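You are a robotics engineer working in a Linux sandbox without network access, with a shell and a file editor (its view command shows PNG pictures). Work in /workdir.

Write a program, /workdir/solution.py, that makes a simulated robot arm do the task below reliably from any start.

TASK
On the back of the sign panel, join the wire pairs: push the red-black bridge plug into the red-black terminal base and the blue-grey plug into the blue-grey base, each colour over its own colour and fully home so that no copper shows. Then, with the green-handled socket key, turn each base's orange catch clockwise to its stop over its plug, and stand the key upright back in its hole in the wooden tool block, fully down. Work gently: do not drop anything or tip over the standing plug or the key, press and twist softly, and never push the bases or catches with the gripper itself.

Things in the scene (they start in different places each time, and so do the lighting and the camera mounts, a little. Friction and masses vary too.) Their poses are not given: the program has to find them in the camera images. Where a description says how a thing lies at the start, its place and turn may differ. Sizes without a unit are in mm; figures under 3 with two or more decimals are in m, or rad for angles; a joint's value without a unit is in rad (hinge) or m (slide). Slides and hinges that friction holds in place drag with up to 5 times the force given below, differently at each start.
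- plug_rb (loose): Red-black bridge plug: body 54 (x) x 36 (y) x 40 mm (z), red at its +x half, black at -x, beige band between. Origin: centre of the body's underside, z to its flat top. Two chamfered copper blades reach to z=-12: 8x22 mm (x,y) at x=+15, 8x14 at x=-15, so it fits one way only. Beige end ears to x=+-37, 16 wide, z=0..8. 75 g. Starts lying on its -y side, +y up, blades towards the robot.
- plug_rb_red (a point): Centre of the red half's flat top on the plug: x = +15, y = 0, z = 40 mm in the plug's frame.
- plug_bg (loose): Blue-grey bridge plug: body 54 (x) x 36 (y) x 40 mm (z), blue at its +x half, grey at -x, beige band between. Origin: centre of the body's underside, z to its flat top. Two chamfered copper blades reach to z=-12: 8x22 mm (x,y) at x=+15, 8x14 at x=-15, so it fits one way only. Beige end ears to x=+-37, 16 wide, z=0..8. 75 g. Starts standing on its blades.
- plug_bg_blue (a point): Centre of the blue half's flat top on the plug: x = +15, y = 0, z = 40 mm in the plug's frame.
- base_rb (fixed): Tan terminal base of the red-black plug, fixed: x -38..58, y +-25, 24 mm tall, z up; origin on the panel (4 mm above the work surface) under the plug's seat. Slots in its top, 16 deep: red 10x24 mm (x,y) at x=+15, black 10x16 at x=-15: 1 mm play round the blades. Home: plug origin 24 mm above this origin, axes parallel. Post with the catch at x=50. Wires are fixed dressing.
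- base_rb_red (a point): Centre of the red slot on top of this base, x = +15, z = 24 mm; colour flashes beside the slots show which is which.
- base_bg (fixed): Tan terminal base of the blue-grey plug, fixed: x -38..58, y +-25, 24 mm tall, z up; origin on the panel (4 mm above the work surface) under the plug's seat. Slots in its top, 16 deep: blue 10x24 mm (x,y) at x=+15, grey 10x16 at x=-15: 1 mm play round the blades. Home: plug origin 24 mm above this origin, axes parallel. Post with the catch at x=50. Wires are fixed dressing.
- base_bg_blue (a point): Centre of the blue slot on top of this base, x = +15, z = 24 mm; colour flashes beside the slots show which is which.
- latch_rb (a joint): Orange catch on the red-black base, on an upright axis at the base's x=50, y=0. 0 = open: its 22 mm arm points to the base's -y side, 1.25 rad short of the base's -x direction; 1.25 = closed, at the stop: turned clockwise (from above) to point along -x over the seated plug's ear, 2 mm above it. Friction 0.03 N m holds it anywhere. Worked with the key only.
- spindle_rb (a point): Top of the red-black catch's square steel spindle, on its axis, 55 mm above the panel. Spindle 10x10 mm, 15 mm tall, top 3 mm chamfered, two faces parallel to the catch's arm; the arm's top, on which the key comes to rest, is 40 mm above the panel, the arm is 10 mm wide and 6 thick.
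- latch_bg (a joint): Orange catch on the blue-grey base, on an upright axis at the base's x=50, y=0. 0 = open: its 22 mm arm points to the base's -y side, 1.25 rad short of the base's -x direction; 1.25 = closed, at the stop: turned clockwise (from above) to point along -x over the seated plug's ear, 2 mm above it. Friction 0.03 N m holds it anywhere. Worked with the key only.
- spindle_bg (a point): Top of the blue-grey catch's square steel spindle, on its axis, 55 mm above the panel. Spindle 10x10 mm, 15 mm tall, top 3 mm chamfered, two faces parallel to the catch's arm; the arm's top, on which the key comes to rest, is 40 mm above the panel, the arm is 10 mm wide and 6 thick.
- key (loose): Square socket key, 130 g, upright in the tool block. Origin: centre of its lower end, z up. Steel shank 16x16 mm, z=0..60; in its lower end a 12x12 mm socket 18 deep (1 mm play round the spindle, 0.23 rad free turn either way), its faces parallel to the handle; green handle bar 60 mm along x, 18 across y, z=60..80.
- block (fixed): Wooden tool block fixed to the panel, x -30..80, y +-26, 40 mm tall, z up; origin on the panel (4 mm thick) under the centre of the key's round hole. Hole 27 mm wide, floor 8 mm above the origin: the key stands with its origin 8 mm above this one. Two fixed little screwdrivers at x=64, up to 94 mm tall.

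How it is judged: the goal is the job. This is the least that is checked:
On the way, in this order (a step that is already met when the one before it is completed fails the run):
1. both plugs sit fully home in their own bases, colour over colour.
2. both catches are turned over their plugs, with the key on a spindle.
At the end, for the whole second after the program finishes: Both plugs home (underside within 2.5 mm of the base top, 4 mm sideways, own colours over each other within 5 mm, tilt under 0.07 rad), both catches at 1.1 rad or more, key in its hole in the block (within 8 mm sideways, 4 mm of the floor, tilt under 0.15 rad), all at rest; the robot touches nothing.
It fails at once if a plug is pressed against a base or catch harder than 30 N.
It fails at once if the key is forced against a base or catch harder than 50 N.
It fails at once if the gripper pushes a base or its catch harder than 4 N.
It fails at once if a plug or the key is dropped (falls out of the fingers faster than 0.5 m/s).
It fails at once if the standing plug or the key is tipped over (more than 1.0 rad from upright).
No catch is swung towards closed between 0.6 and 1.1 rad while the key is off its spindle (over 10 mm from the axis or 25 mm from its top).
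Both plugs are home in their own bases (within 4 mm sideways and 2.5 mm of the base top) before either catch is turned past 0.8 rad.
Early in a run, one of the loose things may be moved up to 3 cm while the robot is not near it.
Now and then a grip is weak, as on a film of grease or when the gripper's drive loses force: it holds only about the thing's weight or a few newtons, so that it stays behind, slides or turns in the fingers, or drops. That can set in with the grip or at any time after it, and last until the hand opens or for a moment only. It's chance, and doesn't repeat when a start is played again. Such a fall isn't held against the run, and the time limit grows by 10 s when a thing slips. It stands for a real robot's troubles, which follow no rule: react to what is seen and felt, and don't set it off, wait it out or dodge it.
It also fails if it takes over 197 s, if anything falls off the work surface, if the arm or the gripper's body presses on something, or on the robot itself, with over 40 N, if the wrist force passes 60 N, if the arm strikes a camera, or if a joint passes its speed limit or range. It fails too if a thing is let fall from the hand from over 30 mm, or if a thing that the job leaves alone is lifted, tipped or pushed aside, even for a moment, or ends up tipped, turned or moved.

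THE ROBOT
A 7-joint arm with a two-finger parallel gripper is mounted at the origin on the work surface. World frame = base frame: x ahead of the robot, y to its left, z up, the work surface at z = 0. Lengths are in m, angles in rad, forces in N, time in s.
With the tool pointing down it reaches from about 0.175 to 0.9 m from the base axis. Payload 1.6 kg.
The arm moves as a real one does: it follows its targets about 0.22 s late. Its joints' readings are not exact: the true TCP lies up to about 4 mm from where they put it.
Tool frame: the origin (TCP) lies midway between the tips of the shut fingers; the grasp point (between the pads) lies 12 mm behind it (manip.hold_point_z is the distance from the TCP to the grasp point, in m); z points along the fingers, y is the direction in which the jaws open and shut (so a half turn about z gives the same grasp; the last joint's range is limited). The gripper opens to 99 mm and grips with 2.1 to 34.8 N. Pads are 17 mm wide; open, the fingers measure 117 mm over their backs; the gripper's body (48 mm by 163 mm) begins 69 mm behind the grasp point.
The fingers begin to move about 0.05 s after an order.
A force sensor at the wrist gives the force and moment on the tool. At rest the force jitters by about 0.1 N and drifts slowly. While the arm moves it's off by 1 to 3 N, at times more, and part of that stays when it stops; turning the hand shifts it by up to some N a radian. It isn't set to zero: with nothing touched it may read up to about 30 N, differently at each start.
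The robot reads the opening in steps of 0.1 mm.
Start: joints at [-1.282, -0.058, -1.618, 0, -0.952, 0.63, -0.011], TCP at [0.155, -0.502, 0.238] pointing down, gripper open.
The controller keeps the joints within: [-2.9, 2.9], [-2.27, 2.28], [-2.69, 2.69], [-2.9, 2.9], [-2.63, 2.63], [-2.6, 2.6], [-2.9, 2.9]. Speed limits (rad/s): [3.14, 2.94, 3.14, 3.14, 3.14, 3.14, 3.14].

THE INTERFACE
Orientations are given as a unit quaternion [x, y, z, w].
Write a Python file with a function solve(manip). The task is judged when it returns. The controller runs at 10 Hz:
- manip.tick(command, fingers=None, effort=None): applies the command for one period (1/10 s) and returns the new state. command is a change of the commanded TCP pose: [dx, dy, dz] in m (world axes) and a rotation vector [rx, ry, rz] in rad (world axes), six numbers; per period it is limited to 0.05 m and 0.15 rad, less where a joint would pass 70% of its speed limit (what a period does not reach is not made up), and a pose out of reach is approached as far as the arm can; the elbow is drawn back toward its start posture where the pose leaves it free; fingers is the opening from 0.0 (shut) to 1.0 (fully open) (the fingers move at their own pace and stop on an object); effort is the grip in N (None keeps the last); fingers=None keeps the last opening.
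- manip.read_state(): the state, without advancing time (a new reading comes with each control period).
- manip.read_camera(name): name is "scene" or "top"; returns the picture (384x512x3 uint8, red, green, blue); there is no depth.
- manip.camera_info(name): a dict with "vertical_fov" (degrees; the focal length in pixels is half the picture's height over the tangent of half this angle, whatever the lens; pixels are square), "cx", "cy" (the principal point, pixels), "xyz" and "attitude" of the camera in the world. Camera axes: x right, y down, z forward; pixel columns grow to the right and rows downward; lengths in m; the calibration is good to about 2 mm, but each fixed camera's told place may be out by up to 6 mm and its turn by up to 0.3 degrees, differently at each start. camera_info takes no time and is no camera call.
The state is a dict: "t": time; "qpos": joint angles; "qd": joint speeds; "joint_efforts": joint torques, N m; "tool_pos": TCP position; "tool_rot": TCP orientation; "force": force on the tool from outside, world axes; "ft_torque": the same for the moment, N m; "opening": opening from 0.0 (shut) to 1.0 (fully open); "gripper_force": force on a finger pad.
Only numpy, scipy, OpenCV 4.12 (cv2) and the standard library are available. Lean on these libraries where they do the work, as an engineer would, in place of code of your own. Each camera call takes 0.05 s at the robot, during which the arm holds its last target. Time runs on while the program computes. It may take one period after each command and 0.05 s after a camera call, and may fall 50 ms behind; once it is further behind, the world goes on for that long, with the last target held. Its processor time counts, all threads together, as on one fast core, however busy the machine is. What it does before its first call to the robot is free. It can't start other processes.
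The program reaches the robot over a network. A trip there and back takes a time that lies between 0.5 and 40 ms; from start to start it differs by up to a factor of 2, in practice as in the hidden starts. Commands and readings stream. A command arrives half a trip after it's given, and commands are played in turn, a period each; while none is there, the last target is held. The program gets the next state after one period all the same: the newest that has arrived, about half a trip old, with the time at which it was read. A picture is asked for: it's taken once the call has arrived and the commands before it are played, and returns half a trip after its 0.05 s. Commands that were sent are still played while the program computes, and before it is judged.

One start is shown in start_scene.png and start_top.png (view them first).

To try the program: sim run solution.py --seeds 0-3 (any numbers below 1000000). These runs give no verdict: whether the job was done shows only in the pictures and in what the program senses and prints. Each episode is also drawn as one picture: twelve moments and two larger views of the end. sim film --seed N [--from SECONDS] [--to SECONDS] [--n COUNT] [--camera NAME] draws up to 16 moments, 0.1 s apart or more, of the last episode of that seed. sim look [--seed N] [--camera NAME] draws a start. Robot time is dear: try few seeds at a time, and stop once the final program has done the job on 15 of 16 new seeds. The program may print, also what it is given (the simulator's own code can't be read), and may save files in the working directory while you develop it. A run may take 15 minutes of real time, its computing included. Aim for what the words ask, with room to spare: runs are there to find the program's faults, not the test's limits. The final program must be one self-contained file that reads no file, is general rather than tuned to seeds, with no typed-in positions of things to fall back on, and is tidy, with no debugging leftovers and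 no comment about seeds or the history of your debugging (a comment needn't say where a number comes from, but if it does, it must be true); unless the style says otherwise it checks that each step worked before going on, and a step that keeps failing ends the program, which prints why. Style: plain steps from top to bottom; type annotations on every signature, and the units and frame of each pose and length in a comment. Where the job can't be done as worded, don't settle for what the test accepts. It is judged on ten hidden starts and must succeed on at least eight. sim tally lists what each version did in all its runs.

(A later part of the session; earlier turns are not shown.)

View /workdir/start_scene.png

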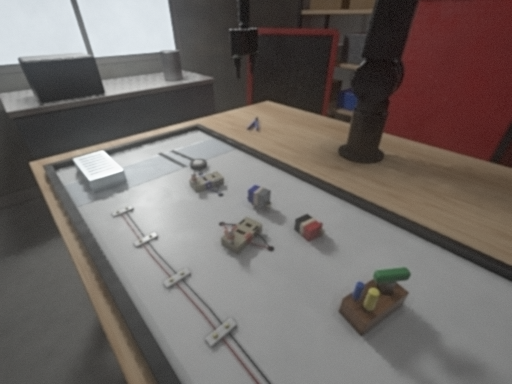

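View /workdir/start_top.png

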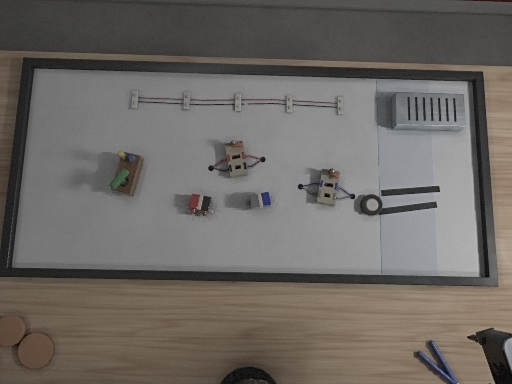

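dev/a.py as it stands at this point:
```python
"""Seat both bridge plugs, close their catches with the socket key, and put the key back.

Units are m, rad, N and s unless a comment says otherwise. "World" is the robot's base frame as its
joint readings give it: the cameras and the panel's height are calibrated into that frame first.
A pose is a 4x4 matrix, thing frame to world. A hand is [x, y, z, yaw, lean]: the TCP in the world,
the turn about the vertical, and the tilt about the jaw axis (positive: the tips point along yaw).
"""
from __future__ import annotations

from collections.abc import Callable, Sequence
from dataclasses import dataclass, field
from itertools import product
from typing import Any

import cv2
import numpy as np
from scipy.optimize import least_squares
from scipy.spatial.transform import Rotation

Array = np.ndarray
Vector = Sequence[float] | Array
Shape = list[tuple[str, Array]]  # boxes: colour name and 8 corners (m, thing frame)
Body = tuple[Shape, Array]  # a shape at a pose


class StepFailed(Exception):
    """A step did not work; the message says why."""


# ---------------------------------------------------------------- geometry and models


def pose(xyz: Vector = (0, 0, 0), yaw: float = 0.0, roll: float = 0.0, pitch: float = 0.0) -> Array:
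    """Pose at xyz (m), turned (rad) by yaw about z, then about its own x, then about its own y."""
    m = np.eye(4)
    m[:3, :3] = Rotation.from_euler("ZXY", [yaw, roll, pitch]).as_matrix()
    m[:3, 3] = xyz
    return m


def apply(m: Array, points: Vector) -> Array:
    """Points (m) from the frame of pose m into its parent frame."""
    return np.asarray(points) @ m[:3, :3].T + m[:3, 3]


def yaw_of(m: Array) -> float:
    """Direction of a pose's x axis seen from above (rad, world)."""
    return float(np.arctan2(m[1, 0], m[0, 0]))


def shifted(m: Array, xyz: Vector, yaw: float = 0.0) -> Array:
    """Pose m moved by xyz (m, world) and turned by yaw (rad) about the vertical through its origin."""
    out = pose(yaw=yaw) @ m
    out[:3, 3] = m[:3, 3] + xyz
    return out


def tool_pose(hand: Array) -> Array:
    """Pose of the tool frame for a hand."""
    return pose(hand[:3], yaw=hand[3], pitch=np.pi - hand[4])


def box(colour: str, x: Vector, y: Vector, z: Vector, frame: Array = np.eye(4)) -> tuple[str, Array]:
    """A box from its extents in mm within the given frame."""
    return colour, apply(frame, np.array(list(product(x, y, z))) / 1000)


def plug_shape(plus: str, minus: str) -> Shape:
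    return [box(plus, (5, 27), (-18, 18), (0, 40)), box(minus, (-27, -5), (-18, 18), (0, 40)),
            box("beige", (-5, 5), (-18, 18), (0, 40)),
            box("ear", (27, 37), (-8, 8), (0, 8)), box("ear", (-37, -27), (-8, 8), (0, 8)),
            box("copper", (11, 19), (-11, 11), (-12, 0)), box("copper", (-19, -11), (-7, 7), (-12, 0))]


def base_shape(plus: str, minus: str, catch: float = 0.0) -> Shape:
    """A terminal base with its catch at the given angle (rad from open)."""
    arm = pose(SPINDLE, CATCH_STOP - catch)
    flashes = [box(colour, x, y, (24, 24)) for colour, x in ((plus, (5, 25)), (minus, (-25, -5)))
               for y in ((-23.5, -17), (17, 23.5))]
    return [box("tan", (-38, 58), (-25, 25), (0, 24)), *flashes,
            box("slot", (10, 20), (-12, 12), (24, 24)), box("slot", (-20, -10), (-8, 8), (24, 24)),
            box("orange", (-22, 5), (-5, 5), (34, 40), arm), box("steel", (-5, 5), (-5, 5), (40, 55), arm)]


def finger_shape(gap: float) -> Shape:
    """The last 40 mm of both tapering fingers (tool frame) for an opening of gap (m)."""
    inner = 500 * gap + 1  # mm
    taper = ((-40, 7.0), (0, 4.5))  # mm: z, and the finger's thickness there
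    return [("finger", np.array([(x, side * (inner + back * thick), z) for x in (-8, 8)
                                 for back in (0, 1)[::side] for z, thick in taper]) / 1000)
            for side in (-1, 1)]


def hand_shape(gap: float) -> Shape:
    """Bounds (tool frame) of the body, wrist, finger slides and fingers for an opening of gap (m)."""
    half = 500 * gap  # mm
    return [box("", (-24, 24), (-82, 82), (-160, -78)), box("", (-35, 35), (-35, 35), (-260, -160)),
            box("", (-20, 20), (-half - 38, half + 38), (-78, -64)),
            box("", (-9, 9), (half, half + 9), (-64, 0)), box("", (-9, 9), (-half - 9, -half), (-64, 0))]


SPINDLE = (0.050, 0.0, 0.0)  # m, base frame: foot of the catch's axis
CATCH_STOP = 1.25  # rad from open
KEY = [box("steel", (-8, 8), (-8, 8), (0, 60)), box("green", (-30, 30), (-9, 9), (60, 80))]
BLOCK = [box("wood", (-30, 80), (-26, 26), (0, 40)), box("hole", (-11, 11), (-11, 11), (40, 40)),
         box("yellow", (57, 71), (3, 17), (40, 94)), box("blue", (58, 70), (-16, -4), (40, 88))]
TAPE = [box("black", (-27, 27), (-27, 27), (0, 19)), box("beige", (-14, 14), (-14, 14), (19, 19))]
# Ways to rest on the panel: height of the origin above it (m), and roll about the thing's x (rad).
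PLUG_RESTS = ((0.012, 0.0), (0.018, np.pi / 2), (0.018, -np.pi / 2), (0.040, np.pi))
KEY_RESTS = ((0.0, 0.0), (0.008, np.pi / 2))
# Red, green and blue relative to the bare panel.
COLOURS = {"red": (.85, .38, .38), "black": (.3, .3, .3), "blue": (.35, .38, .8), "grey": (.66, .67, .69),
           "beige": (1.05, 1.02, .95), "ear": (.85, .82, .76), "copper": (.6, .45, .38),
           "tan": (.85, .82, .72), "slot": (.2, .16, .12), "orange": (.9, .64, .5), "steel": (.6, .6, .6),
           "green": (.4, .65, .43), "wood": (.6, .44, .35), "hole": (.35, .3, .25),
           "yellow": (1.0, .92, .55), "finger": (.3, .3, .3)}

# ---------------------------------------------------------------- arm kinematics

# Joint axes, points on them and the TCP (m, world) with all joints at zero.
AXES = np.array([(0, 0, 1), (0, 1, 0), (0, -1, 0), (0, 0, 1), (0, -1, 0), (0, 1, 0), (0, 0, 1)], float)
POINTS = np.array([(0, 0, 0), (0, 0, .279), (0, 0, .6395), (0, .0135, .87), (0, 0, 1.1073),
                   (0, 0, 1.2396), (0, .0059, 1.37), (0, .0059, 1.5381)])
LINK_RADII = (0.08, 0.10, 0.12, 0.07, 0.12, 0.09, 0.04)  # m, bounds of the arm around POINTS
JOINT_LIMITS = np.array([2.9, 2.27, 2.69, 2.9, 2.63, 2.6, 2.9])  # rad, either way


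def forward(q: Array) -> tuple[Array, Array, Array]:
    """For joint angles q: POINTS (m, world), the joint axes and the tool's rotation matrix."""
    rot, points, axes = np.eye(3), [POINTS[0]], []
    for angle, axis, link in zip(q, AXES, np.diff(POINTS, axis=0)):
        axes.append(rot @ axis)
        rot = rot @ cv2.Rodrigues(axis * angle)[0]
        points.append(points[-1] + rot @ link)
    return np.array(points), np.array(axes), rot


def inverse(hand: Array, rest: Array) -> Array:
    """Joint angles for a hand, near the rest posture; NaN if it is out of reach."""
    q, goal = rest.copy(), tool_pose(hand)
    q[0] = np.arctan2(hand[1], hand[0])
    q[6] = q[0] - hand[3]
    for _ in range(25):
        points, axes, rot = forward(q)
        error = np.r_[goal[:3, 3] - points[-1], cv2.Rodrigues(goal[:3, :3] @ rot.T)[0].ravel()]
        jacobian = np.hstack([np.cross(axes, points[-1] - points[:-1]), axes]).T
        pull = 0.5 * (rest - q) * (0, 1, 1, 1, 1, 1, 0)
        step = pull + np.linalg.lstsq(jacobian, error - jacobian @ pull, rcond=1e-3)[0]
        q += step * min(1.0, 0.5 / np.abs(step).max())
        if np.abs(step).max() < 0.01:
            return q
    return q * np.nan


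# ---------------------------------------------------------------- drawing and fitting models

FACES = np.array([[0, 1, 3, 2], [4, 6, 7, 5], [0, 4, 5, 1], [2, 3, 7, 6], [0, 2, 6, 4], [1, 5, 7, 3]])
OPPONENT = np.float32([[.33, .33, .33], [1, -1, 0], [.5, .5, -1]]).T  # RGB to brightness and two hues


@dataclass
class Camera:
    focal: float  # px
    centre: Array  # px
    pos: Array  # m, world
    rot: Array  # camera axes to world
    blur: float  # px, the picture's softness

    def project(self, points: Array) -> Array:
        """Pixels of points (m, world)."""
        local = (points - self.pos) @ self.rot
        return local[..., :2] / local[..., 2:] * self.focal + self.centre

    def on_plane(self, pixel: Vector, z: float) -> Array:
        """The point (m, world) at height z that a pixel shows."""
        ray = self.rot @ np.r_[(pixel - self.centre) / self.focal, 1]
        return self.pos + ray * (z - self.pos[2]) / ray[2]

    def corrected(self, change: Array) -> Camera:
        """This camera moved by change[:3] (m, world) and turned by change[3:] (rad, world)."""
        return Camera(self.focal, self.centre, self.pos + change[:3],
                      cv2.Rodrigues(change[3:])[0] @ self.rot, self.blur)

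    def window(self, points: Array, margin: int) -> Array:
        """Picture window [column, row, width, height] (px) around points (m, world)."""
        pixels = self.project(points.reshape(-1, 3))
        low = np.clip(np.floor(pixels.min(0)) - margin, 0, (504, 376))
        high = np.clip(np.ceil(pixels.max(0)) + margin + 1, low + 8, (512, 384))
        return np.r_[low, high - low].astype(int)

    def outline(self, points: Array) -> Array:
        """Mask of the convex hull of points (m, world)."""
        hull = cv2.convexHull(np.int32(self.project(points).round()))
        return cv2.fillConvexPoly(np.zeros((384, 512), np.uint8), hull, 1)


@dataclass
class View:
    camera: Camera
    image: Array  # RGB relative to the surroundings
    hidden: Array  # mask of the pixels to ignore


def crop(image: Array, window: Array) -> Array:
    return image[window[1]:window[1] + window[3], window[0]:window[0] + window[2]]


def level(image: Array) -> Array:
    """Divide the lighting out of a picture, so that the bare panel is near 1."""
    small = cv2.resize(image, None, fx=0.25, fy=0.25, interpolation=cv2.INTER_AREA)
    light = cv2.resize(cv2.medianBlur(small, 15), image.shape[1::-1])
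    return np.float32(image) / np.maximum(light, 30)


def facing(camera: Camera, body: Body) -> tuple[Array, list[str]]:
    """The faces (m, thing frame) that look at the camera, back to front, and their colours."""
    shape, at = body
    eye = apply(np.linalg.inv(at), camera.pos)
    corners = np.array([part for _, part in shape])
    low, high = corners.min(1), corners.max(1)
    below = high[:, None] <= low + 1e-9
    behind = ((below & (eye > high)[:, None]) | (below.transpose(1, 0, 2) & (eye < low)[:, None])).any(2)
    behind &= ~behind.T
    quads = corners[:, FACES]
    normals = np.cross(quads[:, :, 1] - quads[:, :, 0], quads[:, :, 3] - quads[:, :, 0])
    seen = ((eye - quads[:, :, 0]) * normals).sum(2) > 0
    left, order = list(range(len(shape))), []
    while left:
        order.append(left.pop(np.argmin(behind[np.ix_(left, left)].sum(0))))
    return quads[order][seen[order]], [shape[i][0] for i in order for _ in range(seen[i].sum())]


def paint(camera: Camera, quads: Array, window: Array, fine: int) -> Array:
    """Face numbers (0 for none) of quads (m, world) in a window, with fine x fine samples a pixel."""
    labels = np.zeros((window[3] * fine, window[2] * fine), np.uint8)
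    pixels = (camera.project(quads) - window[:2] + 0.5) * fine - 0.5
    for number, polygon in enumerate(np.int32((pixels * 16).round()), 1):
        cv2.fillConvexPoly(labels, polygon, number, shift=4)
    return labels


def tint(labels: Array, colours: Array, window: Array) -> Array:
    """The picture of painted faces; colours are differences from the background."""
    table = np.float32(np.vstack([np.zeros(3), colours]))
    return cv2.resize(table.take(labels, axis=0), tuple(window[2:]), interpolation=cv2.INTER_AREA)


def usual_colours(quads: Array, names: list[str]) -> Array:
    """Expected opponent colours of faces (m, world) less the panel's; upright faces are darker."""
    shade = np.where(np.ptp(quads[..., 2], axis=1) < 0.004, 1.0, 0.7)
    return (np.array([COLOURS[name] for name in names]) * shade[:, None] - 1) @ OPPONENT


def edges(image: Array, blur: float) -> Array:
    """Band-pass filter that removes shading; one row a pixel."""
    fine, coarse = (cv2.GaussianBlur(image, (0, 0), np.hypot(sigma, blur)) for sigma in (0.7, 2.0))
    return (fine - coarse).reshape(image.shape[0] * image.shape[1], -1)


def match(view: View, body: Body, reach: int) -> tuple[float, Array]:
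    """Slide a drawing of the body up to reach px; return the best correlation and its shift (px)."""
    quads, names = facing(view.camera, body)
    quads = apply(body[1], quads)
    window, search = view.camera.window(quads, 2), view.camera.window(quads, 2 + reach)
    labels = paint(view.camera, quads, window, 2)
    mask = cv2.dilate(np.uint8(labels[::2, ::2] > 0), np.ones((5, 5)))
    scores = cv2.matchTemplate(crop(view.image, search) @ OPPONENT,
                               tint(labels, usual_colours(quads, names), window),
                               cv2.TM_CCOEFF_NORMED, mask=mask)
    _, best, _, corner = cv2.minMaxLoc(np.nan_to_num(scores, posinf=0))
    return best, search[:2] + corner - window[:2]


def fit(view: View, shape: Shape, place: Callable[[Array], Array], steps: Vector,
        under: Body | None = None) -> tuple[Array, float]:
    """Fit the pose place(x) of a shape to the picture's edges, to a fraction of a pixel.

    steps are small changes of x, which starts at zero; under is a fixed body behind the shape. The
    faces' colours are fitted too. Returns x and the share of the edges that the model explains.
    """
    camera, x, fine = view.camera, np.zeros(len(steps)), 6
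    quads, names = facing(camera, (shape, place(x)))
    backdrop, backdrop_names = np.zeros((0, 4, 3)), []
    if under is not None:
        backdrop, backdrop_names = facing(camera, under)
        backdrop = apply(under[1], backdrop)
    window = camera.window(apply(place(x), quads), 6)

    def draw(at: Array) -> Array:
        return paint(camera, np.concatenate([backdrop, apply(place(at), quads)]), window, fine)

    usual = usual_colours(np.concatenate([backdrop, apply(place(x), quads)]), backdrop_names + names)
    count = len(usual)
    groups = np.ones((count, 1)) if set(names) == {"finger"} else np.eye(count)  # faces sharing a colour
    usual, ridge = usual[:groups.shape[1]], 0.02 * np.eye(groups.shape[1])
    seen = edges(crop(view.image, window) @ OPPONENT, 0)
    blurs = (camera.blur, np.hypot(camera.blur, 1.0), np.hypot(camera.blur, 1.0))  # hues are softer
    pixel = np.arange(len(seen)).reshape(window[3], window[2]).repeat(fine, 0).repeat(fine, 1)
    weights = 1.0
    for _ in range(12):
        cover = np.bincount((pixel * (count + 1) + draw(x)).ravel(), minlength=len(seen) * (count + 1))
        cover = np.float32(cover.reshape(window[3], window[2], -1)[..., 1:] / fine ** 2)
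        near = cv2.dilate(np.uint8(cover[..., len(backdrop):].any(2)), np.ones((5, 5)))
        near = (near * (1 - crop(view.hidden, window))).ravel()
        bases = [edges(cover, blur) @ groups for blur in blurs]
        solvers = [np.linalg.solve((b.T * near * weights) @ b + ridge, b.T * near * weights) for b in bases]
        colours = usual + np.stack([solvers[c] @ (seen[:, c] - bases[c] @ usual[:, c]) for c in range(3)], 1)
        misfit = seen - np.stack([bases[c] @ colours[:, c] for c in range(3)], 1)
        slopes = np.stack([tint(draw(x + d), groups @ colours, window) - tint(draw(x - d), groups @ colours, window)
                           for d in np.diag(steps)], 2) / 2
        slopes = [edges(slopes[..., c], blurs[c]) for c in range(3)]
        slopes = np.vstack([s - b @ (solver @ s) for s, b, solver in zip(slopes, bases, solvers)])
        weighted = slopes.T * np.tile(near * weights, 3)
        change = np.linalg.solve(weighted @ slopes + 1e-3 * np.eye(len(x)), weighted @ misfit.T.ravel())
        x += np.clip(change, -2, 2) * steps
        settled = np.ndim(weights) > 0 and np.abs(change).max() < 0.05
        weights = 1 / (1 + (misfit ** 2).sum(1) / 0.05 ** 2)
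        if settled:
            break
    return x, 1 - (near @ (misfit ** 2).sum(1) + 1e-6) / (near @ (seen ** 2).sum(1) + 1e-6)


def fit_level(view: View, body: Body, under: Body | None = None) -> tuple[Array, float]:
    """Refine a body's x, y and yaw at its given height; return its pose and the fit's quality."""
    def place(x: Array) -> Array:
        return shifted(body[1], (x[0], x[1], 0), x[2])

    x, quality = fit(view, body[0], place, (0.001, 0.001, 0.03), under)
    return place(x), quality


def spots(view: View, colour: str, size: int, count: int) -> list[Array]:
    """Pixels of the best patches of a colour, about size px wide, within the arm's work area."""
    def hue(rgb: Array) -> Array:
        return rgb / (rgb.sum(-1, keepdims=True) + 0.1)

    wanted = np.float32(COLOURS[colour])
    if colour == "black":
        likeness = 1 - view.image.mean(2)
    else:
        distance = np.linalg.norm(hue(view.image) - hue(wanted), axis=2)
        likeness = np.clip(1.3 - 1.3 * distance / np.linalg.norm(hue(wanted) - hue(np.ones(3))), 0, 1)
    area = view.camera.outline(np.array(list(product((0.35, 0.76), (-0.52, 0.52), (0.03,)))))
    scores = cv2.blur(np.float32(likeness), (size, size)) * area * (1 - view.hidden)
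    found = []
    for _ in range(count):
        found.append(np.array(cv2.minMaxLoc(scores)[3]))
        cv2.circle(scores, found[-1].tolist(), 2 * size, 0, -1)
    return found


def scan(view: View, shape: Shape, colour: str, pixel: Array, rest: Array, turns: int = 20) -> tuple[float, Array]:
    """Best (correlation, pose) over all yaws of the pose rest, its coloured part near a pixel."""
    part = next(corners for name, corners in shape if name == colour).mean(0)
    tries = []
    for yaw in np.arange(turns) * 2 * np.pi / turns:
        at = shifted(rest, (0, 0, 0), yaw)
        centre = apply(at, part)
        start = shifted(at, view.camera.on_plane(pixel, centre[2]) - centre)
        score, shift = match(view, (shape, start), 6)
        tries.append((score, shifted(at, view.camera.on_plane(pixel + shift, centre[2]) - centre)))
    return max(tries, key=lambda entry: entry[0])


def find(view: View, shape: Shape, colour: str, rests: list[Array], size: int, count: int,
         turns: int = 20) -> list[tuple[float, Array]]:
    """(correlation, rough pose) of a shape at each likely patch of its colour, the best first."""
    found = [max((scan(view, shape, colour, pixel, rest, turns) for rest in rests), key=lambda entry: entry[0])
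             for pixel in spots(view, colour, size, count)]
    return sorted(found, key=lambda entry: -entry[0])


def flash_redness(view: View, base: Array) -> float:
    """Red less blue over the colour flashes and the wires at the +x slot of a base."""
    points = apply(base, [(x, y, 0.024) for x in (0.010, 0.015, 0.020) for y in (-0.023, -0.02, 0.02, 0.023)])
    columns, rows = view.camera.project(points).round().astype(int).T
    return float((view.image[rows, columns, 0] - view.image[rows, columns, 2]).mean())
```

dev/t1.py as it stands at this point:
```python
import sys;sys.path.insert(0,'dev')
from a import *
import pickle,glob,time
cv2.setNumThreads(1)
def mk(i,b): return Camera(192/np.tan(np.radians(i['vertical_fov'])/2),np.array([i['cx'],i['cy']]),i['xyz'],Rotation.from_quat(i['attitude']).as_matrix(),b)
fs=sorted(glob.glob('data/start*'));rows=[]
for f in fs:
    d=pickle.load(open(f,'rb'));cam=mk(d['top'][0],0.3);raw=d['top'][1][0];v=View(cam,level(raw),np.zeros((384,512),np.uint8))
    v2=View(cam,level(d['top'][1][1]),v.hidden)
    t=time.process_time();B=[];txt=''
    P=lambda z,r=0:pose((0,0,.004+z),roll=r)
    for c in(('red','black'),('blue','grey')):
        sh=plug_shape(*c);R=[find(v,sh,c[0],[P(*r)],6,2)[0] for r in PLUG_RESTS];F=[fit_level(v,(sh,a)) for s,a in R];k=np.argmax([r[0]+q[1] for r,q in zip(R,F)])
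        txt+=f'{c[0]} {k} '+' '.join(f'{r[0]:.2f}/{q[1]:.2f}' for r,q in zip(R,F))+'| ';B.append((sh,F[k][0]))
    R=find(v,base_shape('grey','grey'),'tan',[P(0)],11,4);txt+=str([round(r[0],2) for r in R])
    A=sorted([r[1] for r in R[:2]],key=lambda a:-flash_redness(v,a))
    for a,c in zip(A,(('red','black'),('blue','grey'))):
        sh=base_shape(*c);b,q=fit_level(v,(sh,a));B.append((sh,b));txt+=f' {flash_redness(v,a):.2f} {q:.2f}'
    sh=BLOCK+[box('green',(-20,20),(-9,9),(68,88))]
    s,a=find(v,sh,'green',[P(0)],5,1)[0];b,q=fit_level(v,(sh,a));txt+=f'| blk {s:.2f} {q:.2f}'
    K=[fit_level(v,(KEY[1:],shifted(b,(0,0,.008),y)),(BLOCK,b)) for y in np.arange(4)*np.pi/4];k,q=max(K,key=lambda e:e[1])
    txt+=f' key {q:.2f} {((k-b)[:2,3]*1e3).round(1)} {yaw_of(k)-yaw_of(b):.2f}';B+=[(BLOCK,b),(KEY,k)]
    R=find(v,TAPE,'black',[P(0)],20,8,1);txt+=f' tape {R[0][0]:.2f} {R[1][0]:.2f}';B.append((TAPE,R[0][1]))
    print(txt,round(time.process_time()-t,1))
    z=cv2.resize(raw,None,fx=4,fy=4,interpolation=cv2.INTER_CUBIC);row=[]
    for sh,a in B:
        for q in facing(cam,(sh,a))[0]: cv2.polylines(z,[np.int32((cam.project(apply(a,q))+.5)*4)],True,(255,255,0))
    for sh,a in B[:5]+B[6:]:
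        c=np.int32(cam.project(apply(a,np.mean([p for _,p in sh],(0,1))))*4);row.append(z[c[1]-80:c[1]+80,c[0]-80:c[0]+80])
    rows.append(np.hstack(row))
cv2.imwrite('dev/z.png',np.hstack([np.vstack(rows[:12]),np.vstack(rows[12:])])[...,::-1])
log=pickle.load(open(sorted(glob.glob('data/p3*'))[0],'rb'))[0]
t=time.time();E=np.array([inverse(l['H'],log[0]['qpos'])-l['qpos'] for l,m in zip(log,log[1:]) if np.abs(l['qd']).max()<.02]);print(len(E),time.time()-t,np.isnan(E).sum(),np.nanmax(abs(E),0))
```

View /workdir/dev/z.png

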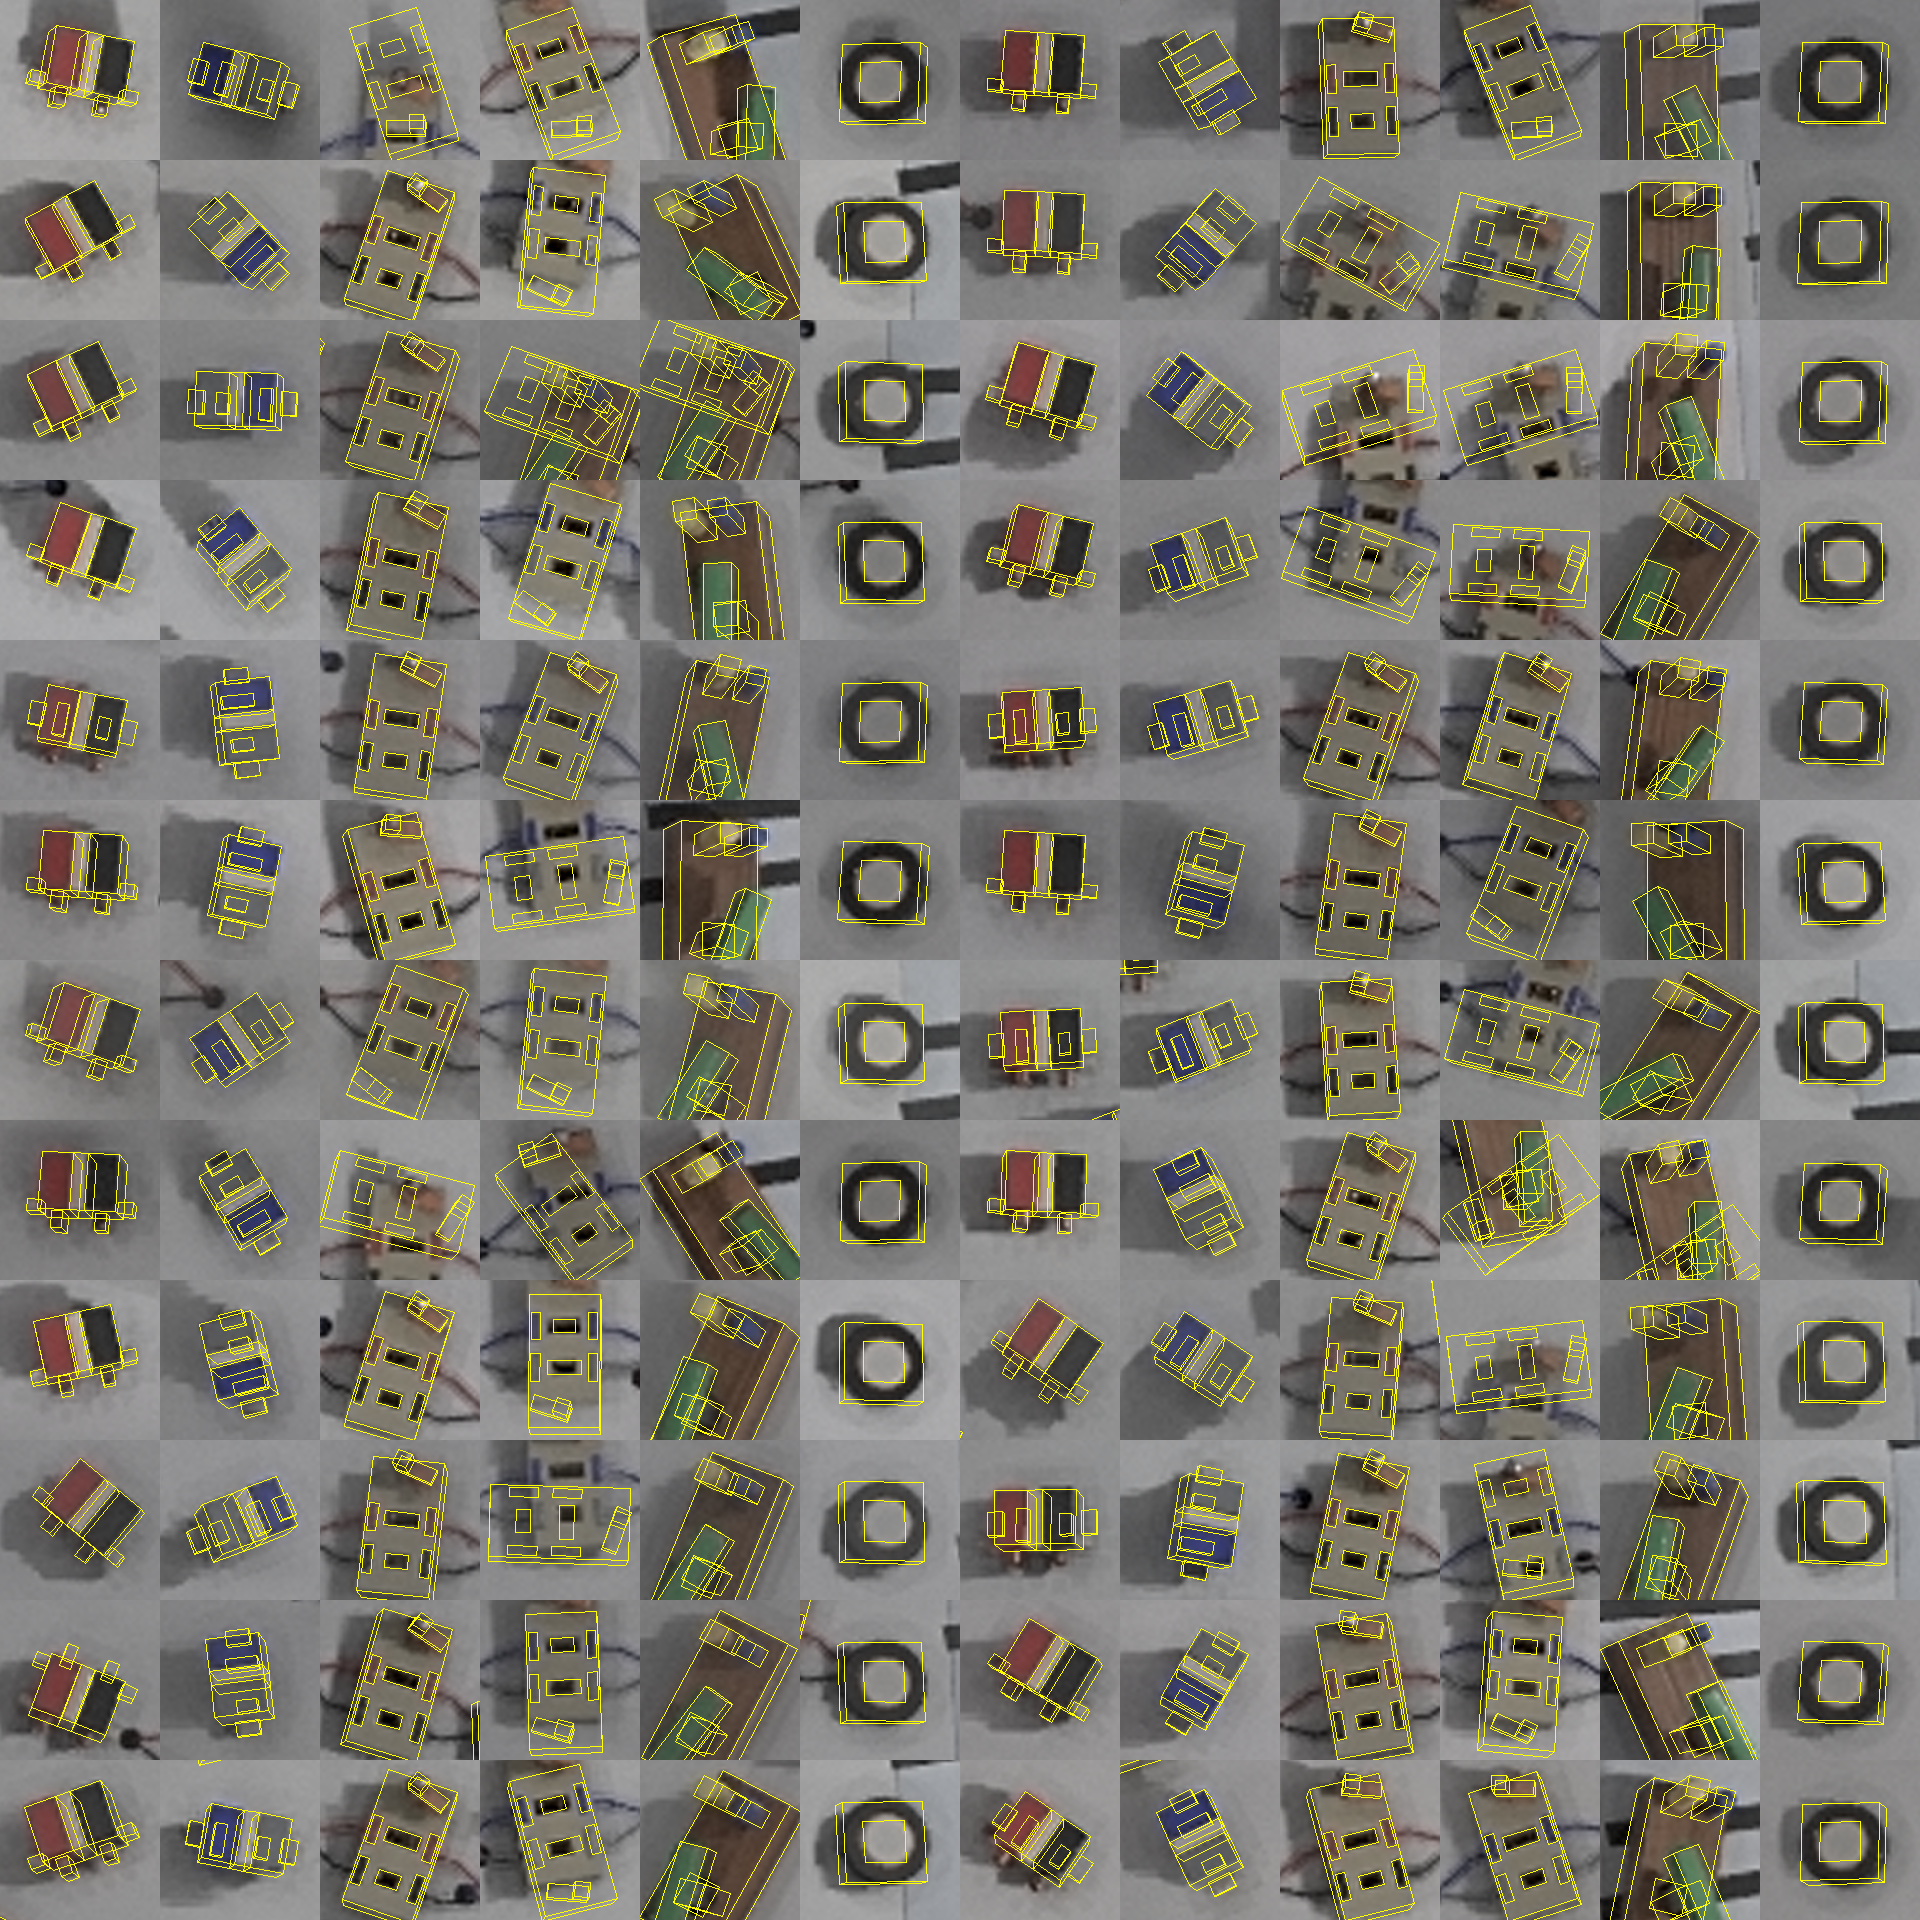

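```bash
cd /workdir; python3 - <<'E'
s=open('dev/a.py').read()
a=s.index("    window, search = view.camera.window(quads, 2)");b=s.index("    _, best, _, corner")
s=s[:a]+'''    window, search = view.camera.window(quads, 3), view.camera.window(quads, 3 + reach)
    labels = paint(view.camera, quads, window, 2)
    mask = cv2.dilate(np.uint8(labels[::2, ::2] > 0), np.ones((3, 3)))
    drawing = cv2.GaussianBlur(tint(labels, usual_colours(quads, names), window), (0, 0), view.camera.blur + 0.3)
    seen, drawing = crop(view.image, search) @ OPPONENT, drawing
    for image in (seen, drawing):
        image[..., 0] -= cv2.GaussianBlur(image[..., 0], (0, 0), 3)  # soft shadows do not count
    scores = cv2.matchTemplate(seen, drawing, cv2.TM_CCOEFF_NORMED, mask=mask)
'''+s[b:]
s=s.replace("rest: Array, turns: int = 20)","rest: Array, reach: int, turns: int)").replace("(shape, start), 6)","(shape, start), reach)").replace("pixel, rest, turns)","pixel, rest, size + 2, turns)")
s=s.replace("turns: int = 20)","turns: int = 24)")
open('dev/a.py','w').write(s)
s=open('dev/t1.py').read()
s=s.replace("11,4);","14,4,32);").replace("[round(r[0],2) for r in R])","[round(r[0],2) for r in R]);R=[R[0]]+[r for r in R if np.linalg.norm((r[1]-R[0][1])[:2,3])>.06]")
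s=s[:s.index("log=pickle")]
open('dev/t1.py','w').write(s)
E
OMP_NUM_THREADS=1 python3 dev/t1.py
```

View /workdir/dev/z.png

```text
red 1 0.79/0.71 0.82/0.85 0.79/0.73 0.70/0.73| blue 0 0.76/0.73 0.69/0.64 0.66/0.66 0.52/0.74| [0.61, 0.54, 0.36, 0.31] 0.23 0.67 -0.11 0.63| blk 0.71 0.48 key 0.67 [-0.6  0.5] -0.36 tape 0.66 0.44 4.3
red 1 0.82/0.68 0.83/0.81 0.78/0.67 0.74/0.68| blue 0 0.81/0.75 0.68/0.67 0.72/0.68 0.55/0.74| [0.63, 0.52, 0.34, 0.2] 0.20 0.58 -0.10 0.57| blk 0.69 0.43 key 0.70 [-0.9 -4. ] 0.44 tape 0.67 0.46 4.0
red 1 0.83/0.73 0.84/0.84 0.81/0.72 0.76/0.74| blue 0 0.72/0.66 0.64/0.64 0.67/0.61 0.49/0.70| [0.7, 0.54, 0.31, 0.24] 0.20 0.57 -0.10 0.68| blk 0.70 0.36 key 0.54 [-1.1 -3.3] -0.24 tape 0.58 0.44 4.2
red 1 0.84/0.71 0.84/0.76 0.81/0.65 0.76/0.74| blue 0 0.77/0.81 0.71/0.74 0.68/0.72 0.54/0.80| [0.66, 0.61, 0.41, 0.33] 0.22 0.75 -0.15 0.69| blk 0.62 0.52 key 0.83 [-2.8 -3.1] -0.11 tape 0.65 0.44 4.4
red 0 0.81/0.76 0.81/0.72 0.78/0.74 0.74/0.77| blue 0 0.81/0.75 0.74/0.66 0.72/0.70 0.58/0.74| [0.65, 0.61, 0.32, 0.26] 0.21 0.69 -0.09 0.63| blk 0.63 0.48 key 0.63 [-1.7  0.3] 0.43 tape 0.69 0.45 4.2
red 1 0.82/0.78 0.83/0.87 0.78/0.79 0.73/0.80| blue 0 0.82/0.73 0.76/0.67 0.72/0.68 0.56/0.71| [0.68, 0.66, 0.58, 0.58] 0.23 0.66 -0.11 0.71| blk 0.62 0.31 key 0.45 [-1.4 -0.4] 2.66 tape 0.66 0.44 4.1
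red 1 0.82/0.70 0.84/0.86 0.78/0.72 0.72/0.72| blue 0 0.78/0.78 0.72/0.70 0.70/0.64 0.56/0.82| [0.66, 0.54, 0.37, 0.25] 0.21 0.67 -0.08 0.65| blk 0.66 0.51 key 0.71 [-2.4 -2.3] -0.32 tape 0.65 0.44 3.7
red 1 0.82/0.80 0.81/0.91 0.77/0.80 0.72/0.79| blue 0 0.79/0.78 0.70/0.70 0.72/0.63 0.54/0.78| [0.65, 0.59, 0.32, 0.31] 0.25 0.73 -0.10 0.68| blk 0.72 0.53 key 0.65 [1.  1.9] 0.19 tape 0.68 0.46 3.0
red 1 0.83/0.75 0.83/0.83 0.79/0.74 0.75/0.75| blue 0 0.75/0.81 0.71/0.67 0.69/0.67 0.48/0.80| [0.64, 0.58, 0.34, 0.27] 0.22 0.67 -0.10 0.69| blk 0.65 0.61 key 0.62 [-0.6 -0.7] 0.10 tape 0.67 0.45 2.9
red 1 0.80/0.73 0.80/0.77 0.77/0.77 0.73/0.72| blue 0 0.79/0.77 0.68/0.74 0.68/0.72 0.51/0.80| [0.61, 0.54, 0.31, 0.23] 0.17 0.64 -0.09 0.61| blk 0.61 0.54 key 0.76 [ 0.4 -2.8] 2.97 tape 0.64 0.44 3.1
red 2 0.81/0.65 0.76/0.62 0.78/0.75 0.74/0.72| blue 0 0.78/0.76 0.69/0.74 0.69/0.74 0.50/0.79| [0.66, 0.58, 0.31, 0.24] 0.22 0.65 -0.08 0.65| blk 0.65 0.52 key 0.67 [-1.  -2.9] -0.16 tape 0.70 0.41 3.0
red 1 0.81/0.70 0.79/0.75 0.74/0.70 0.73/0.70| blue 0 0.78/0.68 0.73/0.62 0.70/0.63 0.54/0.66| [0.65, 0.56, 0.31, 0.29] 0.23 0.69 -0.10 0.62| blk 0.71 0.55 key 0.66 [-1.6 -3.4] 0.22 tape 0.63 0.44 2.8
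red 0 0.85/0.73 0.81/0.74 0.78/0.74 0.77/0.74| blue 0 0.74/0.68 0.67/0.59 0.71/0.54 0.49/0.61| [0.7, 0.61, 0.25, 0.24] 0.22 0.67 -0.10 0.64| blk 0.61 0.33 key 0.56 [ 0.3 -1.5] 0.45 tape 0.67 0.44 2.7
red 1 0.82/0.69 0.80/0.73 0.78/0.71 0.74/0.70| blue 0 0.78/0.68 0.71/0.60 0.71/0.64 0.49/0.69| [0.64, 0.53, 0.3, 0.27] 0.18 0.62 -0.09 0.57| blk 0.60 0.48 key 0.69 [-0.4 -3.1] -0.08 tape 0.65 0.47 3.1
red 1 0.85/0.74 0.86/0.80 0.82/0.78 0.78/0.74| blue 0 0.81/0.75 0.73/0.76 0.71/0.70 0.56/0.75| [0.65, 0.56, 0.3, 0.27] 0.22 0.64 -0.12 0.66| blk 0.51 0.41 key 0.48 [-1.5  2.2] 0.23 tape 0.66 0.45 2.9
red 1 0.81/0.69 0.83/0.76 0.78/0.70 0.74/0.72| blue 0 0.78/0.85 0.70/0.69 0.69/0.70 0.54/0.81| [0.7, 0.58, 0.31, 0.24] 0.22 0.63 -0.09 0.62| blk 0.70 0.57 key 0.73 [-1.3 -2.5] 0.15 tape 0.66 0.42 2.8
red 0 0.82/0.71 0.82/0.69 0.76/0.66 0.76/0.73| blue 0 0.82/0.78 0.72/0.72 0.72/0.73 0.57/0.78| [0.65, 0.51, 0.33, 0.3] 0.21 0.62 -0.11 0.59| blk 0.56 0.46 key 0.62 [-1.8  0.9] -0.45 tape 0.71 0.45 2.9
red 1 0.85/0.80 0.85/0.90 0.81/0.76 0.80/0.81| blue 0 0.77/0.83 0.70/0.66 0.70/0.65 0.52/0.76| [0.65, 0.64, 0.34, 0.31] 0.24 0.79 -0.13 0.66| blk 0.68 0.57 key 0.82 [-0.8 -2.8] 0.48 tape 0.66 0.46 3.0
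red 0 0.80/0.71 0.76/0.69 0.72/0.67 0.74/0.72| blue 0 0.79/0.72 0.71/0.64 0.73/0.56 0.53/0.71| [0.6, 0.57, 0.33, 0.32] 0.22 0.69 -0.10 0.54| blk 0.67 0.44 key 0.73 [-0.4 -3.9] -0.54 tape 0.66 0.47 2.8
red 1 0.82/0.70 0.81/0.72 0.77/0.71 0.75/0.72| blue 0 0.78/0.81 0.71/0.73 0.67/0.76 0.51/0.84| [0.63, 0.53, 0.31, 0.24] 0.20 0.56 -0.15 0.60| blk 0.60 0.51 key 0.79 [-0.7 -2.6] -0.18 tape 0.69 0.45 2.8
red 1 0.83/0.78 0.85/0.83 0.80/0.81 0.76/0.79| blue 0 0.80/0.77 0.76/0.65 0.70/0.55 0.58/0.75| [0.62, 0.57, 0.38, 0.22] 0.18 0.62 -0.09 0.59| blk 0.58 0.37 key 0.60 [-0.9 -4. ] -0.45 tape 0.63 0.43 2.9
red 0 0.77/0.70 0.75/0.66 0.74/0.71 0.70/0.70| blue 0 0.75/0.75 0.67/0.59 0.71/0.53 0.51/0.64| [0.68, 0.62, 0.29, 0.28] 0.23 0.67 -0.12 0.64| blk 0.67 0.48 key 0.72 [-0.4 -2.4] 0.13 tape 0.64 0.45 3.1
red 1 0.80/0.68 0.82/0.76 0.76/0.71 0.72/0.67| blue 0 0.82/0.79 0.71/0.69 0.72/0.71 0.56/0.81| [0.68, 0.65, 0.32, 0.28] 0.23 0.72 -0.09 0.62| blk 0.54 0.38 key 0.29 [ 0.7 -0.4] 0.02 tape 0.67 0.48 3.1
red 0 0.80/0.72 0.75/0.72 0.74/0.71 0.73/0.71| blue 0 0.82/0.81 0.74/0.75 0.70/0.74 0.56/0.81| [0.67, 0.66, 0.65, 0.32] 0.23 0.72 -0.11 0.73| blk 0.58 0.21 key 0.31 [-2.2 -4.6] 0.57 tape 0.66 0.45 3.1
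```

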